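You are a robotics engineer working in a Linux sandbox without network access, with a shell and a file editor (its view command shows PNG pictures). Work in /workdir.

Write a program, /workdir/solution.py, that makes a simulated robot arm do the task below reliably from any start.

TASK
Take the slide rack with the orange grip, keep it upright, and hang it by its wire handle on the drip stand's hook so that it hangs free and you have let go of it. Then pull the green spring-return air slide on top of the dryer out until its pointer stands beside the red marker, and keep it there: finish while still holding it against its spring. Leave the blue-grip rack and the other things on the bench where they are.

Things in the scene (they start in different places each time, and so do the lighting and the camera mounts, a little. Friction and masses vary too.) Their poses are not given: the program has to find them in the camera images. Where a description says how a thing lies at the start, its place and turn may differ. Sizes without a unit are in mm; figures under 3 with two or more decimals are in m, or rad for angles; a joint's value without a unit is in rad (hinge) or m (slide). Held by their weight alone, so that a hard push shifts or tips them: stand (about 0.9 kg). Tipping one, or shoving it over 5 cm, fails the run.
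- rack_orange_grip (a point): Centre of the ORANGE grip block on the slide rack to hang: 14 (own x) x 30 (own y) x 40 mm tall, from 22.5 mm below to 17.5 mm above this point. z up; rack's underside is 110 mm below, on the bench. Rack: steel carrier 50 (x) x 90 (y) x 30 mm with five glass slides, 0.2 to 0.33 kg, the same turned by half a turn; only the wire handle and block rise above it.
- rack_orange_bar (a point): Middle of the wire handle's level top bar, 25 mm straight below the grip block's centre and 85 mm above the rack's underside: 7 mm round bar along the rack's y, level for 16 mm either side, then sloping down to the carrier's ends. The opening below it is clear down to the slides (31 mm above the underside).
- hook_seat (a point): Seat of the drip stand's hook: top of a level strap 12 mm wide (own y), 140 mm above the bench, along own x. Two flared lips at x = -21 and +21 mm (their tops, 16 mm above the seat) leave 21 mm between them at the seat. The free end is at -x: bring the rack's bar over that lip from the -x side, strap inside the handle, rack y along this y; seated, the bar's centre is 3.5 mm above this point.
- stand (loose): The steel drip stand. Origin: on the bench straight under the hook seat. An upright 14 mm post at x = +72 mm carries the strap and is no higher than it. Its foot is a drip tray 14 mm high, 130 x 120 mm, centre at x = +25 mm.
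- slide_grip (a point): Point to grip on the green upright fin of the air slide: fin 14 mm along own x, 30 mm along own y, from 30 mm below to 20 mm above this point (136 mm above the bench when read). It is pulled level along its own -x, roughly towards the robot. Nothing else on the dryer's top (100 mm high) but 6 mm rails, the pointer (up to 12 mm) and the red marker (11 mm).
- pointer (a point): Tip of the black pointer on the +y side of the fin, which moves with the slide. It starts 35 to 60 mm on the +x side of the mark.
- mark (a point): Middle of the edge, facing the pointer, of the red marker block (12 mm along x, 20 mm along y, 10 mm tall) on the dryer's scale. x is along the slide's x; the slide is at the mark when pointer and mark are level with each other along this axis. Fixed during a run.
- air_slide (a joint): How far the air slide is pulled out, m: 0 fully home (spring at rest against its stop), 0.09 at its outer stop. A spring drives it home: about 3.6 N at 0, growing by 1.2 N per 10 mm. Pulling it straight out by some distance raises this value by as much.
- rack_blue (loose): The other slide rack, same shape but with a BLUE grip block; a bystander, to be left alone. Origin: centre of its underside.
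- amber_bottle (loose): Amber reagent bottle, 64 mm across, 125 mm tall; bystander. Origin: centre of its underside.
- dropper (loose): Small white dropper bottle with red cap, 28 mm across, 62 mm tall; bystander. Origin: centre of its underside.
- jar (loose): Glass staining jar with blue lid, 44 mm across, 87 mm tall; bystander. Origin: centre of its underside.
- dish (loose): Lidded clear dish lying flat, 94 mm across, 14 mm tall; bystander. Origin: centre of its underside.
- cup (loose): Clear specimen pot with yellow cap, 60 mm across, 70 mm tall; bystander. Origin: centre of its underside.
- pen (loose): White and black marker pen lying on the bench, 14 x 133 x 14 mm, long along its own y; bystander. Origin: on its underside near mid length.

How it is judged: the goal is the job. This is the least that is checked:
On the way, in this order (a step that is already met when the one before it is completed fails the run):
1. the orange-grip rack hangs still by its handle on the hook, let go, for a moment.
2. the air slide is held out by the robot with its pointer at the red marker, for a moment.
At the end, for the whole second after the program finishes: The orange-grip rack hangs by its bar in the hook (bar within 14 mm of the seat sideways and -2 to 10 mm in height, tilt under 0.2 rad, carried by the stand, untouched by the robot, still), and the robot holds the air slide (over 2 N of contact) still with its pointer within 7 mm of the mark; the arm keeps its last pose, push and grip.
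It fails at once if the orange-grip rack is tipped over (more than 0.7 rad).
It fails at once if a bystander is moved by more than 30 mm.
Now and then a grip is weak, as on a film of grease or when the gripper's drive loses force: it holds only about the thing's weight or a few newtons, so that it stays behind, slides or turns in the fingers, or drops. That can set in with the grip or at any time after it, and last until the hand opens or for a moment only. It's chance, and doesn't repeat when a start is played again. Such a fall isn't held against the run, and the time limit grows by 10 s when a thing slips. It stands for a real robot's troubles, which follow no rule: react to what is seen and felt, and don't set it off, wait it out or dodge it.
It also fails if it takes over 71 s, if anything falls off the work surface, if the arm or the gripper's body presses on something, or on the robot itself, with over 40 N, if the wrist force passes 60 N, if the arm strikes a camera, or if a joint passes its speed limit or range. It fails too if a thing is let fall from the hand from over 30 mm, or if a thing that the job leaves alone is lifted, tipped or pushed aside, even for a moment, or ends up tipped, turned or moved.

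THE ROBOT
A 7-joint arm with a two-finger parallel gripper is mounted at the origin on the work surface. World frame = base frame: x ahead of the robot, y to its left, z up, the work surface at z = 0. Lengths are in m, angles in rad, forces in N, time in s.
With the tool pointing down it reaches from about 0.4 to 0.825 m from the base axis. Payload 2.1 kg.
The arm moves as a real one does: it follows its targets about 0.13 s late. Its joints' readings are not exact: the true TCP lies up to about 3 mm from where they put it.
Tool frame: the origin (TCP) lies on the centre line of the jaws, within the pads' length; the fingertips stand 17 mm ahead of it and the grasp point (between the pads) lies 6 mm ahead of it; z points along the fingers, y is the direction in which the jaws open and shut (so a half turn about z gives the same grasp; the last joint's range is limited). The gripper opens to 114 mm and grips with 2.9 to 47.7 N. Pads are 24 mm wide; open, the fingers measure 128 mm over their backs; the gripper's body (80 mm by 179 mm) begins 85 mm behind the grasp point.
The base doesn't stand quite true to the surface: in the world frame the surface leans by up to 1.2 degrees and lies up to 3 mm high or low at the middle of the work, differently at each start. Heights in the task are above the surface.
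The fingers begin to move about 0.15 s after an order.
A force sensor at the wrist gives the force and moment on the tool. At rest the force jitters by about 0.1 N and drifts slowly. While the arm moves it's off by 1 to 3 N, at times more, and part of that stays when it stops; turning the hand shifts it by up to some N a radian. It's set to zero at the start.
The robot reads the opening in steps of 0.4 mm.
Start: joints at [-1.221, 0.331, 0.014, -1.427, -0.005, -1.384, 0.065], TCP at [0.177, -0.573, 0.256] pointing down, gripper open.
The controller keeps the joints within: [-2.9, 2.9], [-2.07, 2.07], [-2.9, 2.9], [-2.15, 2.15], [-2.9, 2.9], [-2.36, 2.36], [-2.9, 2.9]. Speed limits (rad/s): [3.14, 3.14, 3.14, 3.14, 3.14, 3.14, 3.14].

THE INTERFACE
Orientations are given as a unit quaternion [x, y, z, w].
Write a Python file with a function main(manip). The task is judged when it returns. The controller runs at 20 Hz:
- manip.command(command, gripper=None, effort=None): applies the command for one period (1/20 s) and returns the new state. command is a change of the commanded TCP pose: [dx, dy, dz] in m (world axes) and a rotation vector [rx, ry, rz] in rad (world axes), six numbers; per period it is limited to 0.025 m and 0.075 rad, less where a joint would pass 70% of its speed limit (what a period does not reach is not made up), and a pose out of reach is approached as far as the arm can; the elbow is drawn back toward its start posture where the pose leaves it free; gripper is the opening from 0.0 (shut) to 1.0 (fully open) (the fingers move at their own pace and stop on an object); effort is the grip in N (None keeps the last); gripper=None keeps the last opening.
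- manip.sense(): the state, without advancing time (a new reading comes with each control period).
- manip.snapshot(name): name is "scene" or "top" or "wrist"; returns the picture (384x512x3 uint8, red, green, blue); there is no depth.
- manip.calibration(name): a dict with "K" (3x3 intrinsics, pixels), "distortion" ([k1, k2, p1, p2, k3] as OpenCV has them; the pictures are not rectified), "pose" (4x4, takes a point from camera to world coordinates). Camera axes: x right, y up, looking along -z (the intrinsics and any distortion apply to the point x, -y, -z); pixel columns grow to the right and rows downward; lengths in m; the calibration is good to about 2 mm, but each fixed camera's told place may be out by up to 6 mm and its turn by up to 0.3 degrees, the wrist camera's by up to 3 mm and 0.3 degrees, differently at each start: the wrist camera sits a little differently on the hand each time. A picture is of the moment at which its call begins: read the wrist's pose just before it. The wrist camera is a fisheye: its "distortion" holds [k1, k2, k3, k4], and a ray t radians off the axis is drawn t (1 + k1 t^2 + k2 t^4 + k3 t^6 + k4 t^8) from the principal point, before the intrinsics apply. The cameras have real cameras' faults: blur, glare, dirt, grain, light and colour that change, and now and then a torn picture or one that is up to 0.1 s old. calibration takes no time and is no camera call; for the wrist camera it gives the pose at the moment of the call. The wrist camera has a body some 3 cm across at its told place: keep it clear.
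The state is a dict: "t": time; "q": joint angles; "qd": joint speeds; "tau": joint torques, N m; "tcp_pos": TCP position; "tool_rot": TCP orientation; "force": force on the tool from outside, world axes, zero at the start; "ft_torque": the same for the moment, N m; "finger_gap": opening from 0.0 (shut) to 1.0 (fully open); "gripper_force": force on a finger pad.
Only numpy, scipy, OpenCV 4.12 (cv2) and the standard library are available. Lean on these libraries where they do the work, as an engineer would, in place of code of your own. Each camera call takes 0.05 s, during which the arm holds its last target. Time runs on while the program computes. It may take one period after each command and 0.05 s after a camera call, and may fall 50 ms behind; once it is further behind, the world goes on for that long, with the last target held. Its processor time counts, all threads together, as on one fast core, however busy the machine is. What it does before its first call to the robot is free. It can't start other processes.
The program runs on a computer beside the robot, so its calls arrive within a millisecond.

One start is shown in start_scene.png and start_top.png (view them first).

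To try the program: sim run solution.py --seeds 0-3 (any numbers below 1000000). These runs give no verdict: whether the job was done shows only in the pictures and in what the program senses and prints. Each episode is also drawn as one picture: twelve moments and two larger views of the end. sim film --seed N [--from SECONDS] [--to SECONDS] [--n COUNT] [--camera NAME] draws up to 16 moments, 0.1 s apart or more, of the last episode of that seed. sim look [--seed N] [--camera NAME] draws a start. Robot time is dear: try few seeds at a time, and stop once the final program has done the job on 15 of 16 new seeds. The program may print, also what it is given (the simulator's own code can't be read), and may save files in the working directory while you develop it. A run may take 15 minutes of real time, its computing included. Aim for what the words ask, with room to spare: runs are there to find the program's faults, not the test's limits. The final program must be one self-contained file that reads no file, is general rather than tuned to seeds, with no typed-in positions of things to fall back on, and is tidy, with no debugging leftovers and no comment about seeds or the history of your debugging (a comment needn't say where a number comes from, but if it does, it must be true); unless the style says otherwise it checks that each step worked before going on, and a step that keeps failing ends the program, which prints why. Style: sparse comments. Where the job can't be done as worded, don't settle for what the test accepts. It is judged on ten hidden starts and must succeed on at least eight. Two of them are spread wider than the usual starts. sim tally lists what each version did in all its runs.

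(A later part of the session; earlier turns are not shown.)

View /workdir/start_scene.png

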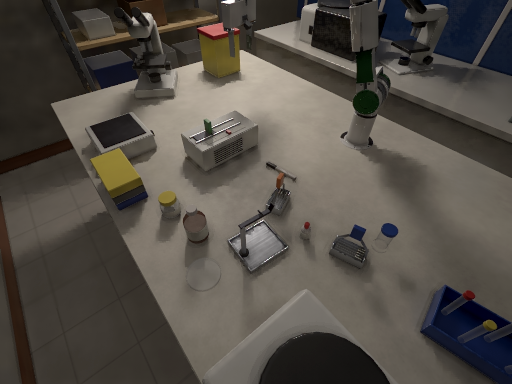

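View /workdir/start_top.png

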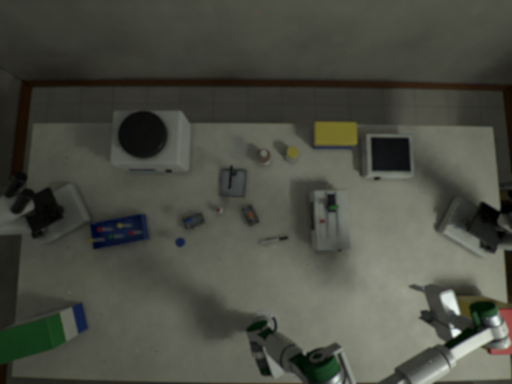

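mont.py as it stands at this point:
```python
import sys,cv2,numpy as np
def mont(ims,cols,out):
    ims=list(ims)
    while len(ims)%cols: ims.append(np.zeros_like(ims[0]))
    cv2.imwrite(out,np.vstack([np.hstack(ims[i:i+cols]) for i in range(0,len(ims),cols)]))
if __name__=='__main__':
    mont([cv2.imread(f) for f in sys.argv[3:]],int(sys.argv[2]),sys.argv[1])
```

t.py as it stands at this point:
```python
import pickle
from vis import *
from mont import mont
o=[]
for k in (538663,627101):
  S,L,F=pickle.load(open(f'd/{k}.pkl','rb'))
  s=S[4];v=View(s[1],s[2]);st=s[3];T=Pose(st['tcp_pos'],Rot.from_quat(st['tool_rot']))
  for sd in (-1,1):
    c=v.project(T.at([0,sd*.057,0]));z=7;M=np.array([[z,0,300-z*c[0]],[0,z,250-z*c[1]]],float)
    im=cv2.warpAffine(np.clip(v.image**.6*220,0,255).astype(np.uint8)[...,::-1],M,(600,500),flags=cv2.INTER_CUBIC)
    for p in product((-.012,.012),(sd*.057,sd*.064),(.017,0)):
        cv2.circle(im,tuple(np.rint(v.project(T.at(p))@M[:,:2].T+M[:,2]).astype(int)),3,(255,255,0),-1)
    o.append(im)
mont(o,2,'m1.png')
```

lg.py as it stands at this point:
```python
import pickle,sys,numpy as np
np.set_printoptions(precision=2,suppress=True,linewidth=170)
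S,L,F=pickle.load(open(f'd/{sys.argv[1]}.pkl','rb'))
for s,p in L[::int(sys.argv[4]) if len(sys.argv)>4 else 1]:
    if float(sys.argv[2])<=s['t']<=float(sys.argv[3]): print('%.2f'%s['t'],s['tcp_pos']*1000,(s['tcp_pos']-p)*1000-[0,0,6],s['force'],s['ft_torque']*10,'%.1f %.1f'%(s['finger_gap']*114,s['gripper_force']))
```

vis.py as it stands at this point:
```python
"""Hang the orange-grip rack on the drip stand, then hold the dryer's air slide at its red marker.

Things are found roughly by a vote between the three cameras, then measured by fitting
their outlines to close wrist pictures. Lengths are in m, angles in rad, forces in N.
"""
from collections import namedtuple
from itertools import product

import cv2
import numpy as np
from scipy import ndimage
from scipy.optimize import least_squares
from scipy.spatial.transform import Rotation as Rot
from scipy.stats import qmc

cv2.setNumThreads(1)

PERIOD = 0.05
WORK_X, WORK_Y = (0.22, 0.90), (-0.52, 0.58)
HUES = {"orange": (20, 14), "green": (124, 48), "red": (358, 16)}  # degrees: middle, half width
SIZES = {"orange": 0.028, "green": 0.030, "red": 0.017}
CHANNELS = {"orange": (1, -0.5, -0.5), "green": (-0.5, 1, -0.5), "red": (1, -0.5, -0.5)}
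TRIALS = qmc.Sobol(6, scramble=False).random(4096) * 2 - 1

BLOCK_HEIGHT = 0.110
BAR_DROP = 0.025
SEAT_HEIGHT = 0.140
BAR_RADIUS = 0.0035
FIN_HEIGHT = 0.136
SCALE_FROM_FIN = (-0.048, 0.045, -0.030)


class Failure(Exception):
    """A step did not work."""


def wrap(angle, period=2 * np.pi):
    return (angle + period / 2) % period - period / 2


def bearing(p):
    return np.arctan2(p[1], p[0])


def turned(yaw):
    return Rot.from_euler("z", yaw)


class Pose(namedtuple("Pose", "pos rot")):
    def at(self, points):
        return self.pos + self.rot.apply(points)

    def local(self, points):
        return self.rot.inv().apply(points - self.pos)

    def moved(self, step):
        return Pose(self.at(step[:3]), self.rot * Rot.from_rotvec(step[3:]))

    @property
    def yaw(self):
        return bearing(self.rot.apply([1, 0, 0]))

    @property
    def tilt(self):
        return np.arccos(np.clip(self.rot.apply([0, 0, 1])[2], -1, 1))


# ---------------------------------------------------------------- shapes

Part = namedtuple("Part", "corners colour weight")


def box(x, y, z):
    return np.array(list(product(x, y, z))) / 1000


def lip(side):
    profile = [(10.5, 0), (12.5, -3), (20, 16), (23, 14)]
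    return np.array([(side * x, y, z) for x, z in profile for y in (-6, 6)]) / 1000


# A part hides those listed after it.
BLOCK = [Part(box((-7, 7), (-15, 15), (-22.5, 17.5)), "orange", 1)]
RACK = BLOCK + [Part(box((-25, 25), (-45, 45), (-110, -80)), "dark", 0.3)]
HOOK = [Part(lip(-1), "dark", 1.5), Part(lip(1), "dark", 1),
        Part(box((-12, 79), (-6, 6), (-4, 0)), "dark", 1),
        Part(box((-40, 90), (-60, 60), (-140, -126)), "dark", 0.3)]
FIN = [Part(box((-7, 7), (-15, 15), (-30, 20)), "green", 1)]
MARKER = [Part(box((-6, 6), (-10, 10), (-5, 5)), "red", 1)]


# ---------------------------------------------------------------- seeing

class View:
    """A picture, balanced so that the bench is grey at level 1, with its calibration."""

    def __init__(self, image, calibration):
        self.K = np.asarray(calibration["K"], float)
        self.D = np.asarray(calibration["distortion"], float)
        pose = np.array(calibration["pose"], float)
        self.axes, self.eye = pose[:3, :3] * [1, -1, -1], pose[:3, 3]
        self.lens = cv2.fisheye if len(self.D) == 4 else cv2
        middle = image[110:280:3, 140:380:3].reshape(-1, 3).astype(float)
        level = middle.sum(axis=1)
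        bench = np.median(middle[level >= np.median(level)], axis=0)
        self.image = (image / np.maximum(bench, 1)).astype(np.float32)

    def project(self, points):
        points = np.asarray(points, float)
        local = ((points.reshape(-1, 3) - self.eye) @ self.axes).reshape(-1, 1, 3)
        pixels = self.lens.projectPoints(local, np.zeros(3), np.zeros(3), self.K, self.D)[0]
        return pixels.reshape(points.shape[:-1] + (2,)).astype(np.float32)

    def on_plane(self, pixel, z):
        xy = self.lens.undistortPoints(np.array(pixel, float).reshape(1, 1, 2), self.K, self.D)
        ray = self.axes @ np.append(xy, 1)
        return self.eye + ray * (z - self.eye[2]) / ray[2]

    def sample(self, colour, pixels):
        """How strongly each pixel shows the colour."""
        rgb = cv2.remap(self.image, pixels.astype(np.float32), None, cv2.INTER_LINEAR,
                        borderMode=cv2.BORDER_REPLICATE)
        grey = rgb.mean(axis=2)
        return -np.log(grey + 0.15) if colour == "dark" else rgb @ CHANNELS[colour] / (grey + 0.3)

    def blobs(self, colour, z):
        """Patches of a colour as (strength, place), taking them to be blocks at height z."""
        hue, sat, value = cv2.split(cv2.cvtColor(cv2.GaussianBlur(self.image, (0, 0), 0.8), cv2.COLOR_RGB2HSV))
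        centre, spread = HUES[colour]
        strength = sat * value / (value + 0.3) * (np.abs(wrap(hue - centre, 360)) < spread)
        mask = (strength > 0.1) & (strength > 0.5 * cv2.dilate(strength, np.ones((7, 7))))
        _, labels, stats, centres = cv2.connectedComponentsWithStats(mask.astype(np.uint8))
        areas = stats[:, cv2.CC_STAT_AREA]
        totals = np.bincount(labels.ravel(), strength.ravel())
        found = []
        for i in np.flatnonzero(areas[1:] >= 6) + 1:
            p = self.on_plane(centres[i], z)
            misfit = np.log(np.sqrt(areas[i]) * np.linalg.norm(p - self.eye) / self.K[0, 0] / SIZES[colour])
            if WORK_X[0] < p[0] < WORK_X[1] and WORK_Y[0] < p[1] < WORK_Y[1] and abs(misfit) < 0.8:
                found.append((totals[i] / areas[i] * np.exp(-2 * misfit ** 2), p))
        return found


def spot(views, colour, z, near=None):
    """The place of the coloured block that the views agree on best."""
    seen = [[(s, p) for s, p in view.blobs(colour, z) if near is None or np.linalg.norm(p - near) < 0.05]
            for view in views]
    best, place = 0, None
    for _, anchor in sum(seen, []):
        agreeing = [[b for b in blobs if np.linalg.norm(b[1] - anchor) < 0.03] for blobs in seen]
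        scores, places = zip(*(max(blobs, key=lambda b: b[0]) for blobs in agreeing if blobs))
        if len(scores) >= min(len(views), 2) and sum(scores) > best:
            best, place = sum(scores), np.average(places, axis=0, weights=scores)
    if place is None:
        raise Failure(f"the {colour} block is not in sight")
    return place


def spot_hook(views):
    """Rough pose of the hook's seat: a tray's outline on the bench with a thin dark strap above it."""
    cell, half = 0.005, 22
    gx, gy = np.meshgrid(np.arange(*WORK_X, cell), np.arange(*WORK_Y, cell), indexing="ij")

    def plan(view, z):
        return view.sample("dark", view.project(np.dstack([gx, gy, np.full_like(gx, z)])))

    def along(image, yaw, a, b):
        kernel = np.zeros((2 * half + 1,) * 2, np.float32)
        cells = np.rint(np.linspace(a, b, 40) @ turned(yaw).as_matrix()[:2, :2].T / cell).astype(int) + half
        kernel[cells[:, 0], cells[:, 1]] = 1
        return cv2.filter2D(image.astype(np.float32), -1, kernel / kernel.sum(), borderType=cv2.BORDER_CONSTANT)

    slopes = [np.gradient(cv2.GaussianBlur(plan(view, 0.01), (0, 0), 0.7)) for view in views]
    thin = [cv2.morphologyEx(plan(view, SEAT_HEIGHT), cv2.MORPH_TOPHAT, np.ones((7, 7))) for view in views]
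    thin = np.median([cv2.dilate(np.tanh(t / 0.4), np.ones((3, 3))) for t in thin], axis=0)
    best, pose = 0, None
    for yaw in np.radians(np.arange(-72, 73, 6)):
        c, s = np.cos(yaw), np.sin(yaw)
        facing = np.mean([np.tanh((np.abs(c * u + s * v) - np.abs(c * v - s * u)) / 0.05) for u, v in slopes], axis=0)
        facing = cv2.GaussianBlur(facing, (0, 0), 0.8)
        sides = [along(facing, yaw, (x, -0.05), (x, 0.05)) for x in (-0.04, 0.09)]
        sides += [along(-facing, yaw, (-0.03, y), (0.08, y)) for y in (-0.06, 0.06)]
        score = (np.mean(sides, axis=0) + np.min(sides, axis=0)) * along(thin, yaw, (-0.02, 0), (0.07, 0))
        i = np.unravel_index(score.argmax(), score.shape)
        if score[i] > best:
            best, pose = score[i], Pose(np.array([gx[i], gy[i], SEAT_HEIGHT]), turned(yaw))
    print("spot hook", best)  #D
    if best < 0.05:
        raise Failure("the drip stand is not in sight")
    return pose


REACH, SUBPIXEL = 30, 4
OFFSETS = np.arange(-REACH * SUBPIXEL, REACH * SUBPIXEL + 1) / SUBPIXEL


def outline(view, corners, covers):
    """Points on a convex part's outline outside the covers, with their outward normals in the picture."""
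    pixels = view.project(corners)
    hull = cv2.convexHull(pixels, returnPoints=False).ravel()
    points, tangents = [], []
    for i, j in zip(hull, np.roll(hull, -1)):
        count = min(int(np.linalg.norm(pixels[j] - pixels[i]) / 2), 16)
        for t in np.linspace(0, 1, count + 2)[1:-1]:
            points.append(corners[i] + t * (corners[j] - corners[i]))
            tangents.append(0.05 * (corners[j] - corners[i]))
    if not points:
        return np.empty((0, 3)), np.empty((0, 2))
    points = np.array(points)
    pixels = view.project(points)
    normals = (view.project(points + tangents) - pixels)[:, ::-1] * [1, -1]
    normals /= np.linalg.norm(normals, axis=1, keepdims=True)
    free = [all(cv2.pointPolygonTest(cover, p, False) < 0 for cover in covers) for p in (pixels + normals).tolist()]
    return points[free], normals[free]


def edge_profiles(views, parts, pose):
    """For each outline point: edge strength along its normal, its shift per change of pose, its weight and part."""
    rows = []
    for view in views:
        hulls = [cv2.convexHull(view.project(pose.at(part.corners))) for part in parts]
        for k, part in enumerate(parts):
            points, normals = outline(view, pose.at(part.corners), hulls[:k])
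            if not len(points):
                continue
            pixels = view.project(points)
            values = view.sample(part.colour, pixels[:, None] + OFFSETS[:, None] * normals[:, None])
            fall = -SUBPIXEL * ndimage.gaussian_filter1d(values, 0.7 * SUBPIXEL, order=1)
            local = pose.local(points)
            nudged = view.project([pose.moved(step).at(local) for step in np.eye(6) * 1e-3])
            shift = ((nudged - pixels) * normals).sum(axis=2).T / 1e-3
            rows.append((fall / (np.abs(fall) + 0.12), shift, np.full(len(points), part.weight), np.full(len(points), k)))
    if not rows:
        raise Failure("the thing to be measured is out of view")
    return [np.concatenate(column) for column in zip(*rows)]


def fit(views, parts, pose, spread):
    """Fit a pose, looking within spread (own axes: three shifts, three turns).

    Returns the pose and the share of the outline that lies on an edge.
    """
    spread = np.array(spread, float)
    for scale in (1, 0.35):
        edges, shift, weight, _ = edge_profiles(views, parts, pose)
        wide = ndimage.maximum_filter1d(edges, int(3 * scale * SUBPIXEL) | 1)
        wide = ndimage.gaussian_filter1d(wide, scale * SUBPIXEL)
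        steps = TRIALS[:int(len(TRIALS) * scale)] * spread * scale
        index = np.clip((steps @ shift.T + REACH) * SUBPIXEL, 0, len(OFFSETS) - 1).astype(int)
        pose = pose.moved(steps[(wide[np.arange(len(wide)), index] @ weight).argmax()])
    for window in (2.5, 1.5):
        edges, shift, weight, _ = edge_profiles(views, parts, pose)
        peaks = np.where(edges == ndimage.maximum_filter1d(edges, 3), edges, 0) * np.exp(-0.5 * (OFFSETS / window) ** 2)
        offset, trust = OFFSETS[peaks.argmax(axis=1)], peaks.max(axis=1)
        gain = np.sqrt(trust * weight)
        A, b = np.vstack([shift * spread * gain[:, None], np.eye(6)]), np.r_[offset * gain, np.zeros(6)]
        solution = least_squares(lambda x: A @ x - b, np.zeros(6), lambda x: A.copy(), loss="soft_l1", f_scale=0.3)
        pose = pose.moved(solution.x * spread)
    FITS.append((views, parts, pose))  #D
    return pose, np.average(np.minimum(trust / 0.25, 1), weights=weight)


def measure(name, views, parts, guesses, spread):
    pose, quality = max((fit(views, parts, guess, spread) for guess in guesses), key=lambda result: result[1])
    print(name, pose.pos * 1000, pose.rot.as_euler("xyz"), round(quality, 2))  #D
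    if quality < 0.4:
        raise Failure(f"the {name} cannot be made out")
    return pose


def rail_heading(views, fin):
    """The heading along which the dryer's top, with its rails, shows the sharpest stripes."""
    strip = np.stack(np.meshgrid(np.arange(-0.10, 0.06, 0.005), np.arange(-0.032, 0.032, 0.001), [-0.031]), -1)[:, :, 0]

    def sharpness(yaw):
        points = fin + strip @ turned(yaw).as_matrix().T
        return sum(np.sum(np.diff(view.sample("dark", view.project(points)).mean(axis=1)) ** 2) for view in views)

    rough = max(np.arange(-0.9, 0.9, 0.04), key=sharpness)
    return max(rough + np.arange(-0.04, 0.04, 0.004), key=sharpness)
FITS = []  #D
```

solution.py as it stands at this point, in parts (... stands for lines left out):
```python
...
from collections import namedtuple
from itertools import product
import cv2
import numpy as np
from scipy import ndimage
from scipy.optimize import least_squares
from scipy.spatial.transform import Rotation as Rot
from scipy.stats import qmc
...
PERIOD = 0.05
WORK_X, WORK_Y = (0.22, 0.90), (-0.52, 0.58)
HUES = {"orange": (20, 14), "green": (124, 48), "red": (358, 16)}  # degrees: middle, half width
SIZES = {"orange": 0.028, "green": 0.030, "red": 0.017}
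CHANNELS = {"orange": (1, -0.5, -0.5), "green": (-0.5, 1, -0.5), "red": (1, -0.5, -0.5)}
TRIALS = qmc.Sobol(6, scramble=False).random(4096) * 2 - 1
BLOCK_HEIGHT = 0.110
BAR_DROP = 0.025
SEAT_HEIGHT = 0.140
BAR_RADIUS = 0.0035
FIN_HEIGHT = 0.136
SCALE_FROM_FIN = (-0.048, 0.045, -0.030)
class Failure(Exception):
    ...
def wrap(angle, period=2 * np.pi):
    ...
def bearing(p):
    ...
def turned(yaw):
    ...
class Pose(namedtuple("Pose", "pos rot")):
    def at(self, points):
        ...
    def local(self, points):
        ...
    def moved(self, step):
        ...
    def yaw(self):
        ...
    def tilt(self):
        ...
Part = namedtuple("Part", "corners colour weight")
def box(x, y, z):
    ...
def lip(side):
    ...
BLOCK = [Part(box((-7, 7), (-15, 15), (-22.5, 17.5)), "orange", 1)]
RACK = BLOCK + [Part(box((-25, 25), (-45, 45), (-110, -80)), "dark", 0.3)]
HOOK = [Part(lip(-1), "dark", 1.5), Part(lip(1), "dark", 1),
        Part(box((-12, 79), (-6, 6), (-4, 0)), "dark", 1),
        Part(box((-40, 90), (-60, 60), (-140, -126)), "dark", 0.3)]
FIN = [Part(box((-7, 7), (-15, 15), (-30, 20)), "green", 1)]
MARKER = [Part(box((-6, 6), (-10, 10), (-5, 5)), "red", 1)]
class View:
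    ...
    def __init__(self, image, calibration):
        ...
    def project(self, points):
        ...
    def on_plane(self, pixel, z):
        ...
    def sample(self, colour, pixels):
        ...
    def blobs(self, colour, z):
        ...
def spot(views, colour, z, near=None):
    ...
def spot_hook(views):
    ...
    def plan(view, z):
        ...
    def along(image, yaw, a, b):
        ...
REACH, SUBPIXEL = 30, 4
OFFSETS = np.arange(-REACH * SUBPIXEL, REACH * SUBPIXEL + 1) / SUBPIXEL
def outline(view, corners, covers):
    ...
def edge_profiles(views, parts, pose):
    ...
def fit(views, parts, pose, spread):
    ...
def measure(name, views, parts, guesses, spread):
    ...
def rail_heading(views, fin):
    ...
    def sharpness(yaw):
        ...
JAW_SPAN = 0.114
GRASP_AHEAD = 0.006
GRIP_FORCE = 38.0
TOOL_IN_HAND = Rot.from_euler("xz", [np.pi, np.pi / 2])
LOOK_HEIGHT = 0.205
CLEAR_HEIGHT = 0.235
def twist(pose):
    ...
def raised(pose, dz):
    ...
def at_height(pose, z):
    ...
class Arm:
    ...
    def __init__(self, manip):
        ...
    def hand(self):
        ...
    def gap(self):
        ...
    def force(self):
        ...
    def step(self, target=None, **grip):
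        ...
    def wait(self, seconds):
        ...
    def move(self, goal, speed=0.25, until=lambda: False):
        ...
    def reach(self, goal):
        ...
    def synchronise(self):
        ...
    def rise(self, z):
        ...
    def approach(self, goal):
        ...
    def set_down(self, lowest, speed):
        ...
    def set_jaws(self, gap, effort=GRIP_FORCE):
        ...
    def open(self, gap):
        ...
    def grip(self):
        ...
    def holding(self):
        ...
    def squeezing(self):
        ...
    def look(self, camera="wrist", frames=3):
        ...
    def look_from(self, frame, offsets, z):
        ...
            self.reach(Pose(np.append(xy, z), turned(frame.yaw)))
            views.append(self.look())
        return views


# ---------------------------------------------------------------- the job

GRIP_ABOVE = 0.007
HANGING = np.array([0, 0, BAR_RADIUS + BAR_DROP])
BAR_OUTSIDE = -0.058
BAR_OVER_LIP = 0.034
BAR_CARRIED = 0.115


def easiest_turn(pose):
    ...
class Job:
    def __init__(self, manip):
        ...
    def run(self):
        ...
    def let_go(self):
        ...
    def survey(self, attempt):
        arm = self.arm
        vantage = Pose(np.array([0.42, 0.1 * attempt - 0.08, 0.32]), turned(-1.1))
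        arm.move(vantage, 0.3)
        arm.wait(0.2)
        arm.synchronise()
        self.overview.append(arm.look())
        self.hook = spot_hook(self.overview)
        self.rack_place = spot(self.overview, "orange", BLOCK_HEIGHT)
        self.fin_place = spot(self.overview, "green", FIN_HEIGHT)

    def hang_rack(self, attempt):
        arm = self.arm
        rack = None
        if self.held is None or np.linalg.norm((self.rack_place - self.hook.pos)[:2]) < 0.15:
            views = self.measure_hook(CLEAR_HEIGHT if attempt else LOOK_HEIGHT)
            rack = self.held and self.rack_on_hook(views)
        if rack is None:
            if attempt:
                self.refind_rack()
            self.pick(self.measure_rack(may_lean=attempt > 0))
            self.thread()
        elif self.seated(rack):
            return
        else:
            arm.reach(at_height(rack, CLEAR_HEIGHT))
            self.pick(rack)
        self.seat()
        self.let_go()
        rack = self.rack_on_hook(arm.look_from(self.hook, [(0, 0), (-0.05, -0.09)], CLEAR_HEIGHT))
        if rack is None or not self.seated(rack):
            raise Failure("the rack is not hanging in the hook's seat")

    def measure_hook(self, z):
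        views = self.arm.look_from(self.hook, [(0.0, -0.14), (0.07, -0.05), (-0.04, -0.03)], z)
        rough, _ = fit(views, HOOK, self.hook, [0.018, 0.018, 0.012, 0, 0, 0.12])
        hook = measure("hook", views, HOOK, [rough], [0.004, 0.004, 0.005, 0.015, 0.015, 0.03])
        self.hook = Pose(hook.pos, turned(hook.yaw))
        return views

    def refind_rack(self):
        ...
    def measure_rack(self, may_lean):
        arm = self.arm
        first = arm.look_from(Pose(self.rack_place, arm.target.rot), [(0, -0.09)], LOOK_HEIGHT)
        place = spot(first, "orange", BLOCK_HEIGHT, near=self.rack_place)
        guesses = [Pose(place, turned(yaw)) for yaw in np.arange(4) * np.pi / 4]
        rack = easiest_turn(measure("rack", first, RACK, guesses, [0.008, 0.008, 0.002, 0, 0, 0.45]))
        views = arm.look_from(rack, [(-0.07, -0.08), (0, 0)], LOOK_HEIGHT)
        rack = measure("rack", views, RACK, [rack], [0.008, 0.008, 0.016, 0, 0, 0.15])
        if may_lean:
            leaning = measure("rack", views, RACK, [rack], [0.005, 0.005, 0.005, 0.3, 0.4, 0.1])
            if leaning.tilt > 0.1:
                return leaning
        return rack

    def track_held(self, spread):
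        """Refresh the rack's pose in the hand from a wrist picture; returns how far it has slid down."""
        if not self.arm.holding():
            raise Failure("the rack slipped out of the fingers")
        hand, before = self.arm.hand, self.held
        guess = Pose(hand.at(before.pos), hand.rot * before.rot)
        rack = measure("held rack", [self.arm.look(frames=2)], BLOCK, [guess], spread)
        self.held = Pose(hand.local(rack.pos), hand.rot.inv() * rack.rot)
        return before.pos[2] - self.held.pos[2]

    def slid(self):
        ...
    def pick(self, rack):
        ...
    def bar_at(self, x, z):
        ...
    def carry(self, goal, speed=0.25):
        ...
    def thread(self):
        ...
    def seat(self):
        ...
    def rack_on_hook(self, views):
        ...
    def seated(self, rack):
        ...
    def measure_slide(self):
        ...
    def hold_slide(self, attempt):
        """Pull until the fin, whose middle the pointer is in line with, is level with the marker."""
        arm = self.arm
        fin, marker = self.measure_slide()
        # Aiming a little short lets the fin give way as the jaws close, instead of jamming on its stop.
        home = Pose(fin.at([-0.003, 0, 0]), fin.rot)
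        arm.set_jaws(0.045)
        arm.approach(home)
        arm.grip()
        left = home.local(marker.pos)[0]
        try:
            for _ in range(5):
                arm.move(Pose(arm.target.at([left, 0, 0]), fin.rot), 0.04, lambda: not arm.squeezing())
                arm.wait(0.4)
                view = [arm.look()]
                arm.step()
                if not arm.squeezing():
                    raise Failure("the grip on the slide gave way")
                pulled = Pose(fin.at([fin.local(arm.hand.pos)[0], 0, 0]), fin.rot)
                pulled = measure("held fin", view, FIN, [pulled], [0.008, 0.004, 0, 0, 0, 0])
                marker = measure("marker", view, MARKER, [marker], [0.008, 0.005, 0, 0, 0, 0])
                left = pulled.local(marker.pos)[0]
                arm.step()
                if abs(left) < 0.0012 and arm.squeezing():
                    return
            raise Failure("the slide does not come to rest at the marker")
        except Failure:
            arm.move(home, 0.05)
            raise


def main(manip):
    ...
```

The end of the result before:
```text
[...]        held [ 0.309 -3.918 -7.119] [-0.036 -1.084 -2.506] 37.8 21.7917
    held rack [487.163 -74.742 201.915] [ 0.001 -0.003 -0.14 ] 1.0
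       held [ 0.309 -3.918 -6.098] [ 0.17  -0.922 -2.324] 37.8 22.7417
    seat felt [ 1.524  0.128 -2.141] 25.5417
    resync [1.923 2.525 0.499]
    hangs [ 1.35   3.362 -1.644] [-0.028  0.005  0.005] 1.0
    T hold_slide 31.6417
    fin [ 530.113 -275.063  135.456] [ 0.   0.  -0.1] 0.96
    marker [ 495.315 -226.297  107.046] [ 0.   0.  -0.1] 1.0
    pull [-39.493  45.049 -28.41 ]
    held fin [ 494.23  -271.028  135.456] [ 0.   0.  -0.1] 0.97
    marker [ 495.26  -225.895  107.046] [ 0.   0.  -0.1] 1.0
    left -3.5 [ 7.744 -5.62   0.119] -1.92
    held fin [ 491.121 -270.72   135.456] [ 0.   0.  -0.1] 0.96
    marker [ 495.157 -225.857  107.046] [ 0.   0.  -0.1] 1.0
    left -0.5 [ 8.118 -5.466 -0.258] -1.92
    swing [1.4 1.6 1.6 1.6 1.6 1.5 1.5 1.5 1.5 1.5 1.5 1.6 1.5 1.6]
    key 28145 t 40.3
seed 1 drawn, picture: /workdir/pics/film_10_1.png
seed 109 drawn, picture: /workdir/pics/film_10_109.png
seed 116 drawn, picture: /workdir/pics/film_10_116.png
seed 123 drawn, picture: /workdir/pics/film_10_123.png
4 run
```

```bash
cd /workdir; cat > t.py <<'E'
import pickle,vis
from vis import *
from mont import mont
np.set_printoptions(precision=2,suppress=True,linewidth=170)
rng=np.random.default_rng(0);o=[]
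for k in (538663,779877,20791,28145):
  S,L,F=pickle.load(open(f'd/{k}.pkl','rb'));V=[View(s[1],s[2]) for s in S]
  o+=[s[1][...,::-1] for s in S[:3]]
  F=[([V[i] for i in ids],n,Pose(p,Rot.from_quat(q))) for ids,n,p,q in F]
  vs,n,p=F[6];hv=F[7][0]
  for vv in (vs,vs+F[2][0],vs+hv): print(k,'block-only',p.local(fit(vv,BLOCK,p,[.003,.003,.005,0,0,0])[0].pos)*1000)
  for j,sp in ((1,[.018,.018,.012,0,0,.12]),(6,[.008,.008,.016,0,0,.15]),(7,[0,0,.02,0,0,0]),(-2,[.008,.004,0,0,0,0]),(-1,[.008,.005,0,0,0,0])):
    vs,n,p=F[j]
    print('  wrong',n,np.array([fit(vs,getattr(vis,n),p.moved(np.r_[d,0,0,0,0]),sp)[1] for d in ((.03,0),(-.03,0),(0,.035),(0,-.035),(.06,.06),(-.1,.1),(-.15,0))]))
  vs,n,p=F[1];sp=np.array([.018,.018,.012,0,0,.12])
  print('  hook basin',np.array([np.linalg.norm(fit(vs,HOOK,Pose(p.pos,turned(p.yaw)).moved(rng.uniform(-1.1,1.1,6)*sp),sp)[0].pos-p.pos)*1000 for _ in range(10)]))
  h=spot_hook(V[:3]);print('  coarse err',(h.pos-p.pos)*1000,h.yaw-p.yaw)
mont(o,3,'m1.png')
E
OPENBLAS_NUM_THREADS=1 python3 t.py; python3 lg.py 538663 22.5 25 2
```

View /workdir/m1.png

```text
538663 block-only [-0.12 -0.11  1.35]
538663 block-only [-0.99  0.48  3.68]
538663 block-only [-1.    0.07  2.68]
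  wrong HOOK [0.69 0.62 0.48 0.43 0.34 0.47 0.22]
  wrong RACK [0.32 0.32 0.3  0.31 0.13 0.18 0.19]
  wrong BLOCK [0.2  0.22 0.62 0.3  0.1  0.18 0.25]
  wrong FIN [0.1  0.1  0.25 0.23 0.15 0.05 0.05]
  wrong MARKER [0.19 0.16 0.27 0.39 0.07 0.07 0.07]
  hook basin [0.47 0.59 0.34 0.45 0.35 0.44 0.37 0.36 0.28 0.42]
spot hook 0.7440739
  coarse err [-6.23  4.54  4.55] 0.0832090407329864
779877 block-only [ 0.08 -0.07  0.02]
779877 block-only [-0.95  1.33  3.68]
779877 block-only [ 2.55 -0.74 -0.21]
  wrong HOOK [0.68 0.67 0.46 0.46 0.34 0.38 0.42]
  wrong RACK [0.26 0.45 0.42 0.43 0.2  0.14 0.21]
  wrong BLOCK [0.29 0.29 0.55 0.52 0.09 0.09 0.18]
  wrong FIN [0.14 0.07 0.2  0.43 0.08 0.05 0.04]
  wrong MARKER [0.35 0.33 0.15 0.61 0.1  0.07 0.1 ]
  hook basin [ 0.27  0.23  0.27  0.25  0.3  24.27  0.26  0.32  0.22  0.27]
spot hook 0.938129
  coarse err [-1.73 -7.99 -2.08] -0.02436170390576617
20791 block-only [-0.06  0.17  1.45]
20791 block-only [-0.42  0.39  2.53]
20791 block-only [-1.32  0.2   4.05]
  wrong HOOK [0.69 0.53 0.43 0.5  0.32 0.31 0.15]
  wrong RACK [0.39 0.22 0.38 0.43 0.14 0.1  0.26]
  wrong BLOCK [0.14 0.12 0.25 0.29 0.05 0.05 0.23]
  wrong FIN [0.07 0.04 0.15 0.29 0.07 0.04 0.03]
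  wrong MARKER [0.2  0.29 0.2  0.27 0.06 0.17 0.04]
  hook basin [0.36 0.33 0.33 0.44 1.34 0.35 0.44 0.33 0.39 1.04]
spot hook 1.1601003
  coarse err [ 6.01  1.51 -0.01] -0.0205496992566985
28145 block-only [-0.16  0.19  1.17]
28145 block-only [-0.06  0.51  1.3 ]
28145 block-only [ 0.22 -0.4   3.54]
  wrong HOOK [0.7  0.59 0.44 0.68 0.37 0.39 0.15]
  wrong RACK [0.22 0.33 0.35 0.44 0.12 0.13 0.07]
  wrong BLOCK [0.12 0.16 0.17 0.29 0.08 0.06 0.04]
  wrong FIN [0.07 0.12 0.15 0.33 0.09 0.06 0.05]
  wrong MARKER [0.1  0.11 0.14 0.3  0.06 0.04 0.07]
  hook basin [0.29 0.37 0.3  0.23 0.34 0.29 0.3  0.27 0.32 0.33]
spot hook 0.23535517
  coarse err [ 2.67 10.07 -1.71] -0.06973799012444723
22.51 [673.07  73.45 174.44] [0.55 0.61 2.31] [-1.21  1.82 -1.6 ] [0.39 0.06 0.3 ] 14.1 37.9
22.61 [673.12  73.43 173.5 ] [0.6  0.6  2.36] [-0.94  2.23 -1.48] [ 0.38 -0.02  0.34] 14.1 37.9
22.71 [673.27  73.37 173.15] [0.75 0.53 2.52] [-1.88  2.25  1.77] [0.64 1.67 0.34] 14.1 37.9
22.81 [673.5   73.38 173.09] [0.98 0.54 0.28] [-1.86  2.42  3.39] [0.6  2.13 0.26] 14.1 37.9
22.91 [673.51  73.37 173.08] [0.99 0.53 0.27] [-1.55  2.43  3.63] [0.63 1.44 0.29] 14.1 37.9
23.01 [673.43  73.33 173.07] [0.91 0.49 0.26] [-0.89  2.34  3.6 ] [0.55 0.4  0.35] 14.1 8.0
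23.11 [673.42  73.33 173.04] [0.9  0.5  0.23] [-1.16  2.57  3.73] [ 0.62 -0.26  0.39] 14.1 8.0
23.21 [673.27  73.52 172.46] [ 0.75  0.69 -0.35] [-0.5   2.41 -0.13] [ 0.47 -0.11  0.24] 14.5 0.0
23.31 [673.01  73.53 172.36] [ 0.49  0.69 -0.45] [-0.84  2.06  0.17] [ 0.48 -0.21  0.26] 15.2 0.0
23.41 [673.04  73.47 172.34] [ 0.52  0.64 -0.47] [-1.16  2.07  0.19] [ 0.37 -0.06  0.28] 16.4 0.0
23.51 [673.12  73.48 172.31] [ 0.6   0.64 -0.5 ] [-0.86  2.14  0.13] [0.45 0.01 0.22] 17.5 0.0
23.61 [672.98  73.41 172.11] [ 0.46  0.57 -0.7 ] [-1.02  2.22  0.07] [ 0.45 -0.02  0.3 ] 18.6 0.0
23.71 [672.97  73.45 171.98] [ 0.44  0.61 -0.83] [-0.79  2.18 -0.02] [ 0.4  -0.07  0.23] 19.8 0.0
23.81 [672.96  73.44 171.9 ] [ 0.44  0.6  -0.95] [-0.86  2.05  0.08] [0.45 0.05 0.29] 19.8 0.0
23.91 [672.88  73.42 171.83] [ 0.36  0.58 -1.75] [-0.92  2.16  0.03] [ 0.41 -0.07  0.22] 20.2 0.0
24.01 [672.5   73.36 171.79] [-0.02  0.53 -3.51] [-0.87  2.58  0.05] [ 0.44 -0.06  0.24] 20.2 0.0
24.11 [671.68  73.25 172.42] [-0.84  0.42 -4.84] [-1.14  2.08 -0.11] [ 0.42 -0.1   0.3 ] 20.2 0.0
24.21 [671.07  73.14 174.04] [-1.46  0.3  -4.5 ] [-1.3   1.93  0.26] [ 0.44 -0.01  0.29] 20.2 0.0
24.31 [671.76  73.22 176.46] [-0.76  0.38 -2.35] [-0.57  1.68  0.16] [ 0.4  -0.1   0.29] 20.2 0.0
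24.41 [672.27  73.31 177.79] [-0.25  0.47 -1.02] [-1.08  2.36 -0.42] [ 0.4  -0.03  0.28] 20.2 0.0
24.51 [672.55  73.35 178.31] [ 0.03  0.51 -0.49] [-0.79  2.24 -0.37] [ 0.39 -0.03  0.24] 22.8 0.0
24.61 [672.71  73.38 178.54] [ 0.19  0.55 -0.27] [-0.88  2.21 -0.15] [ 0.37 -0.04  0.28] 33.1 0.0
24.71 [672.83  73.41 178.7 ] [ 0.31  0.58 -0.36] [-1.07  2.37 -0.36] [ 0.39 -0.01  0.23] 35.8 0.0
24.81 [672.75  73.41 179.29] [ 0.23  0.58 -4.76] [-0.62  2.39 -0.54] [ 0.38 -0.08  0.26] 35.8 0.0
24.91 [672.53  73.45 183.82] [  0.     0.61 -13.1 ] [-1.05  2.02 -1.43] [ 0.36 -0.05  0.26] 36.2 0.0
```

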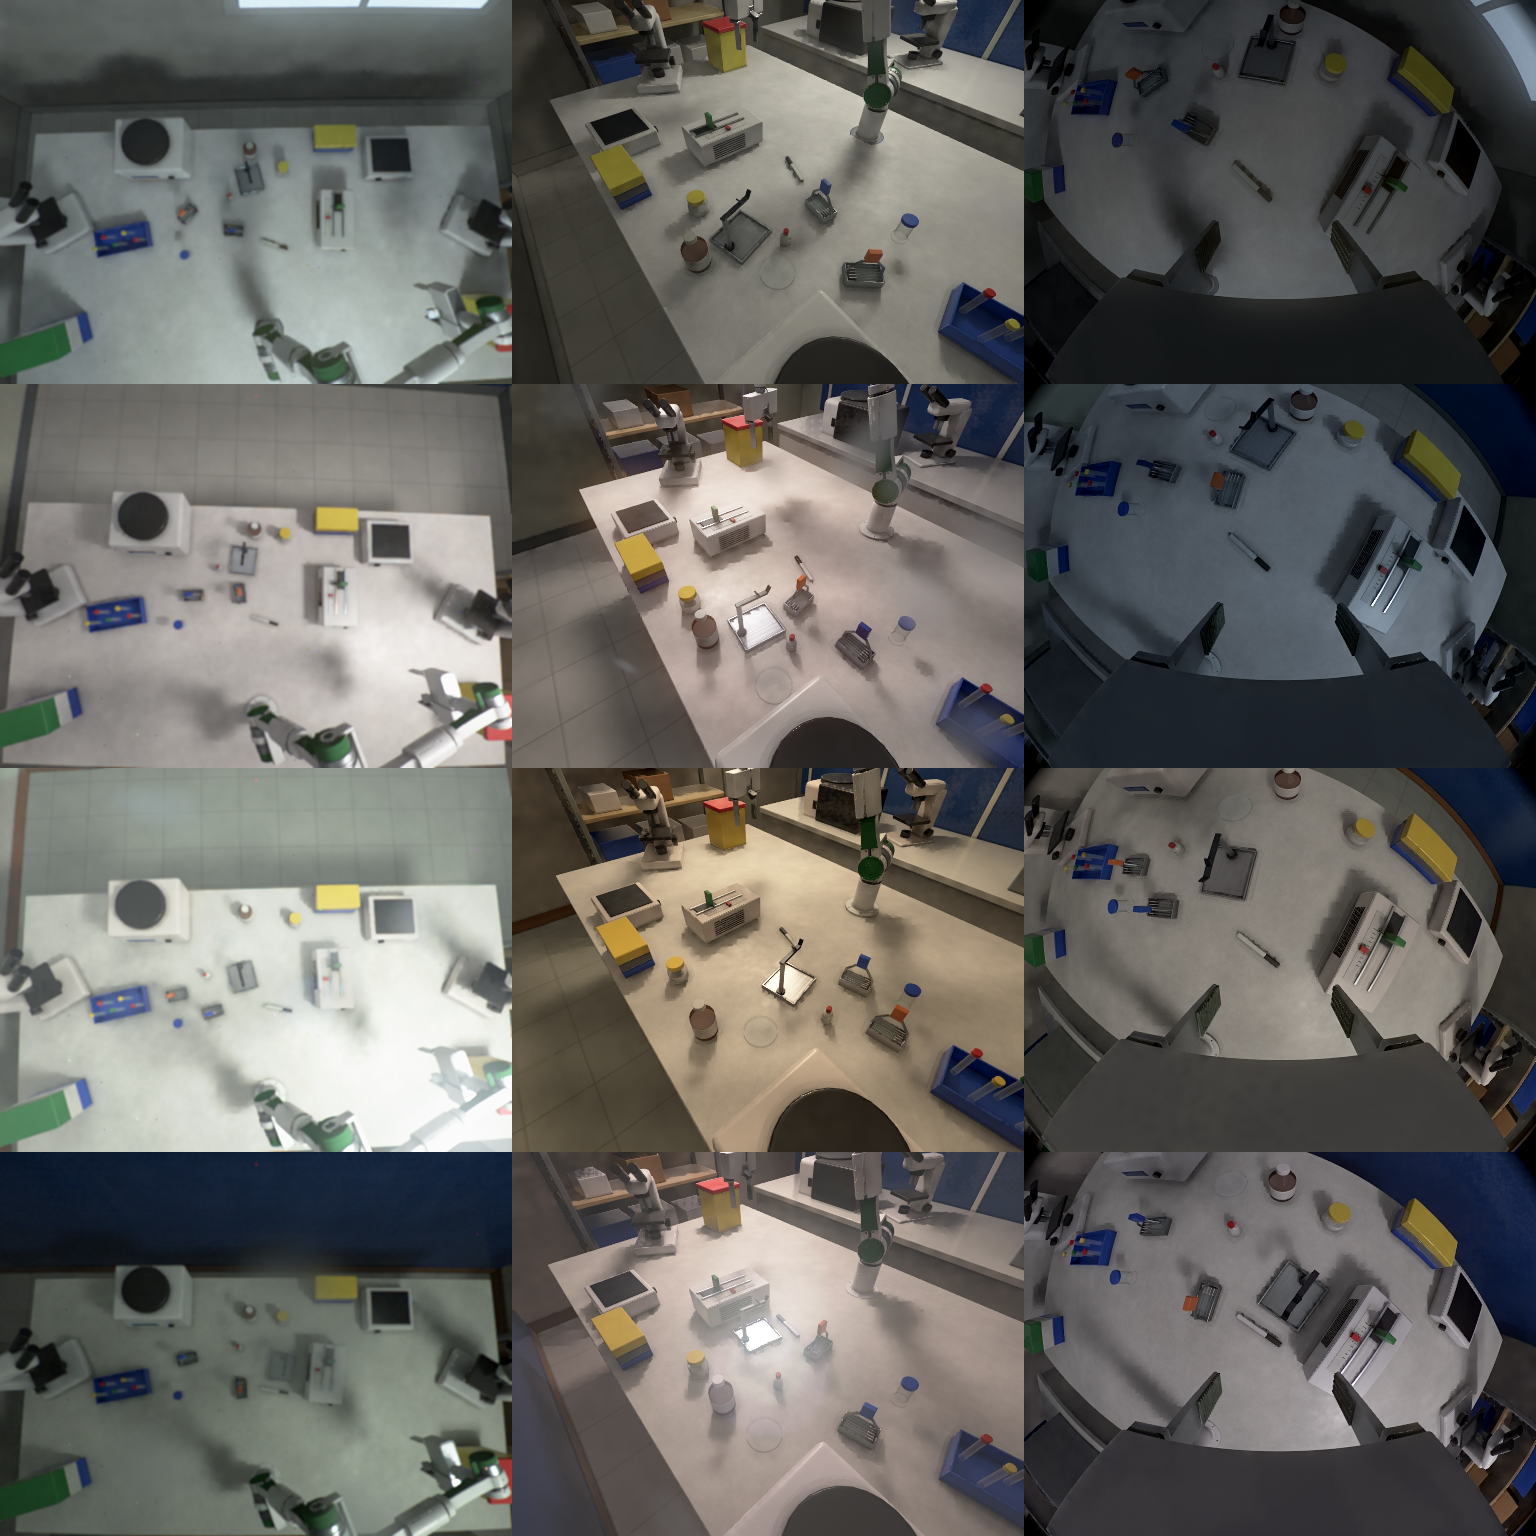

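```bash
cd /workdir; python3 - <<'E'
v=open('vis.py').read()
v=v.replace("def measure(name, views, parts, guesses, spread):","def measure(name, views, parts, guesses, spread, least=0.55):").replace("quality < 0.4:","quality < least:").replace("strength > 0.1)","strength > 0.06)")
v=v.replace("""edge strength along its normal, its shift per change of pose, its weight and part.""","""the edge strength along its normal, its shift per change of pose, and its weight.""")
v=v.replace("""            rows.append((fall / (np.abs(fall) + 0.12), shift, np.full(len(points), part.weight), np.full(len(points), k)))""","""            contrast = np.clip(0.5 * np.median(fall.max(axis=1)), 0.025, 0.12)
            rows.append((fall / (np.abs(fall) + contrast), shift, np.full(len(points), part.weight)))""").replace("edges, shift, weight, _ =","edges, shift, weight =").replace("trust / 0.25","trust / 0.3")
open('vis.py','w').write(v)
s=open('task.py').read()
s=s.replace('''        rough, _ = fit(views, HOOK, self.hook, [0.018, 0.018, 0.012, 0, 0, 0.12])
        hook = measure("hook", views, HOOK, [rough], [0.004, 0.004, 0.005, 0.015, 0.015, 0.03])
''','''        guesses = [Pose(self.hook.at([dx, 0, 0]), self.hook.rot) for dx in (-0.012, 0, 0.012)]
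        rough = measure("hook", views, HOOK, guesses, [0.014, 0.02, 0.012, 0, 0, 0.14])
        hook = measure("hook", views, HOOK, [rough], [0.004, 0.004, 0.005, 0.015, 0.015, 0.03], least)
''').replace("def measure_hook(self, z):","def measure_hook(self, z, least):")
s=s.replace('''        if self.held is None or np.linalg.norm((self.rack_place - self.hook.pos)[:2]) < 0.15:
            views = self.measure_hook(CLEAR_HEIGHT if attempt else LOOK_HEIGHT)
            rack = self.held and self.rack_on_hook(views)
        if rack is None:
            if attempt:
                self.refind_rack()
            self.pick(self.measure_rack(may_lean=attempt > 0))
''','''        handled = self.held is not None
        if not handled:
            if attempt:
                self.survey(attempt)
            self.measure_hook(LOOK_HEIGHT, least=0.75)
        elif np.linalg.norm((self.rack_place - self.hook.pos)[:2]) < 0.15:
            # The rack may have shifted the stand, and may hide part of it.
            rack = self.rack_on_hook(self.measure_hook(CLEAR_HEIGHT, least=0.55))
        if rack is None:
            if handled:
                self.refind_rack()
            self.pick(self.measure_rack(may_lean=handled))
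''')
s=s.replace('''                return leaning
        return rack
''','''                return leaning
        return measure("grip block", views, BLOCK, [rack], [0.003, 0.003, 0.005, 0, 0, 0])
''').replace("BLOCK, [guess], spread)","BLOCK, [guess], spread, least=0.35)").replace("[0.008, 0.004, 0, 0, 0, 0])","[0.008, 0.004, 0, 0, 0, 0], least=0.3)").replace("GRIP_ABOVE = 0.007","GRIP_ABOVE = 0.006")
s=s.replace("0.1 * attempt - 0.08, 0.32","0.15 * np.sin(len(self.overview) - 2.5), 0.32")
open('task.py','w').write(s)
E
cat > t.py <<'E'
import pickle,vis
from vis import *
np.set_printoptions(precision=2,suppress=True,linewidth=170)
rng=np.random.default_rng(0)
def hz(im,a):
    im=im.astype(np.float32);return im*a+(1-a)*np.median(im[100:250,150:350].reshape(-1,3),axis=0)+(1-a)*cv2.GaussianBlur(rng.normal(0,3,im.shape),(0,0),.7)
for k in (538663,779877,627101):
 S,L,F0=pickle.load(open(f'd/{k}.pkl','rb'))
 for a in (1,.35):
  V=[View(hz(s[1],a),s[2]) for s in S];print(k,a)
  F=[([V[i] for i in ids],n,Pose(p,Rot.from_quat(q))) for ids,n,p,q in F0]
  for j,sp in ((1,[.018,.018,.012,0,0,.12]),(6,[.008,.008,.016,0,0,.15]),(7,[0,0,.02,0,0,0]),(-6,[.008,.008,.014,0,0,0]),(-2,[.008,.004,0,0,0,0]),(-1,[.008,.005,0,0,0,0])):
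    vs,n,p=F[j];r,q=fit(vs,getattr(vis,n),p.moved(np.array(sp)*.5),sp)
    print('  ',n,'right',round(q,2),p.local(r.pos)*1000,'wrong',np.array([fit(vs,getattr(vis,n),p.moved(np.r_[d,0,0,0,0]),sp)[1] for d in ((.03,0),(0,.035),(.06,.06),(-.15,0))]))
E
OPENBLAS_NUM_THREADS=1 python3 t.py
```

```text
538663 1
   HOOK right 0.93 [-0.01  0.02  0.11] wrong [0.67 0.54 0.43 0.4 ]
   RACK right 0.98 [-0.06 -0.02  0.73] wrong [0.31 0.45 0.32 0.46]
   BLOCK right 0.99 [-0.   -0.   -0.43] wrong [0.23 0.73 0.35 0.49]
   FIN right 0.99 [-0.05  0.02  0.1 ] wrong [0.33 0.36 0.26 0.2 ]
   FIN right 0.66 [ 0.06 -0.07  0.  ] wrong [0.32 0.34 0.4  0.18]
   MARKER right 1.0 [0.04 0.05 0.  ] wrong [0.61 0.44 0.26 0.24]
538663 0.35
   HOOK right 0.89 [-0.17 -0.01  0.06] wrong [0.66 0.56 0.39 0.36]
   RACK right 0.99 [ 0.   -0.09  0.54] wrong [0.57 0.55 0.47 0.5 ]
   BLOCK right 0.98 [0.  0.  2.8] wrong [0.62 0.66 0.55 0.56]
   FIN right 0.95 [-0.61  0.07  1.92] wrong [0.54 0.6  0.5  0.49]
   FIN right 0.74 [ 0.1  -0.43  0.  ] wrong [0.6  0.49 0.59 0.5 ]
   MARKER right 1.0 [-0.37  0.14  0.  ] wrong [0.57 0.58 0.59 0.62]
779877 1
   HOOK right 0.98 [-0.04  0.06  0.11] wrong [0.66 0.47 0.48 0.42]
   RACK right 0.97 [ 0.    0.05 -0.2 ] wrong [0.27 0.58 0.34 0.39]
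   BLOCK right 1.0 [-0.   -0.   -0.49] wrong [0.28 0.81 0.27 0.39]
   FIN right 0.97 [ 0.01 -0.03  0.15] wrong [0.36 0.4  0.23 0.19]
   FIN right 1.0 [ 0.01 -0.    0.  ] wrong [0.41 0.47 0.27 0.16]
   MARKER right 1.0 [-0.    0.01  0.  ] wrong [0.63 0.45 0.36 0.34]
779877 0.35
   HOOK right 0.95 [0.   0.01 0.55] wrong [0.65 0.49 0.39 0.47]
   RACK right 0.96 [ 0.08 -0.04 -0.09] wrong [0.47 0.54 0.44 0.49]
   BLOCK right 1.0 [ 0.    0.   -0.45] wrong [0.53 0.63 0.39 0.51]
   FIN right 0.89 [-0.12 -0.21 -0.73] wrong [0.47 0.47 0.38 0.41]
   FIN right 0.85 [-0.1 -0.2  0. ] wrong [0.57 0.61 0.45 0.5 ]
   MARKER right 1.0 [-0.2  -0.16  0.  ] wrong [0.63 0.54 0.56 0.58]
627101 1
   HOOK right 0.96 [-0.02 -0.02  0.03] wrong [0.63 0.43 0.46 0.39]
   RACK right 0.96 [-0.1  -0.    0.25] wrong [0.31 0.4  0.27 0.36]
   RACK right 0.91 [ 0.   0.  -0.6] wrong [0.27 0.54 0.2  0.37]
   FIN right 0.98 [0.02 0.17 0.19] wrong [0.28 0.39 0.17 0.14]
   FIN right 1.0 [ 0.01 -0.08  0.  ] wrong [0.16 0.32 0.19 0.13]
   MARKER right 1.0 [-0.01  0.07  0.  ] wrong [0.31 0.23 0.19 0.1 ]
627101 0.35
   HOOK right 0.93 [-0.04  0.01  0.53] wrong [0.61 0.4  0.4  0.25]
   RACK right 0.96 [-0.02 -0.17 -0.12] wrong [0.43 0.49 0.31 0.47]
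   RACK right 0.89 [ 0.   -0.   -0.11] wrong [0.37 0.44 0.24 0.36]
   FIN right 0.87 [-0.05 -0.48 -0.59] wrong [0.39 0.33 0.32 0.29]
   FIN right 0.85 [0.09 0.22 0.  ] wrong [0.36 0.4  0.38 0.32]
   MARKER right 0.99 [0.06 0.05 0.  ] wrong [0.38 0.41 0.41 0.34]
```

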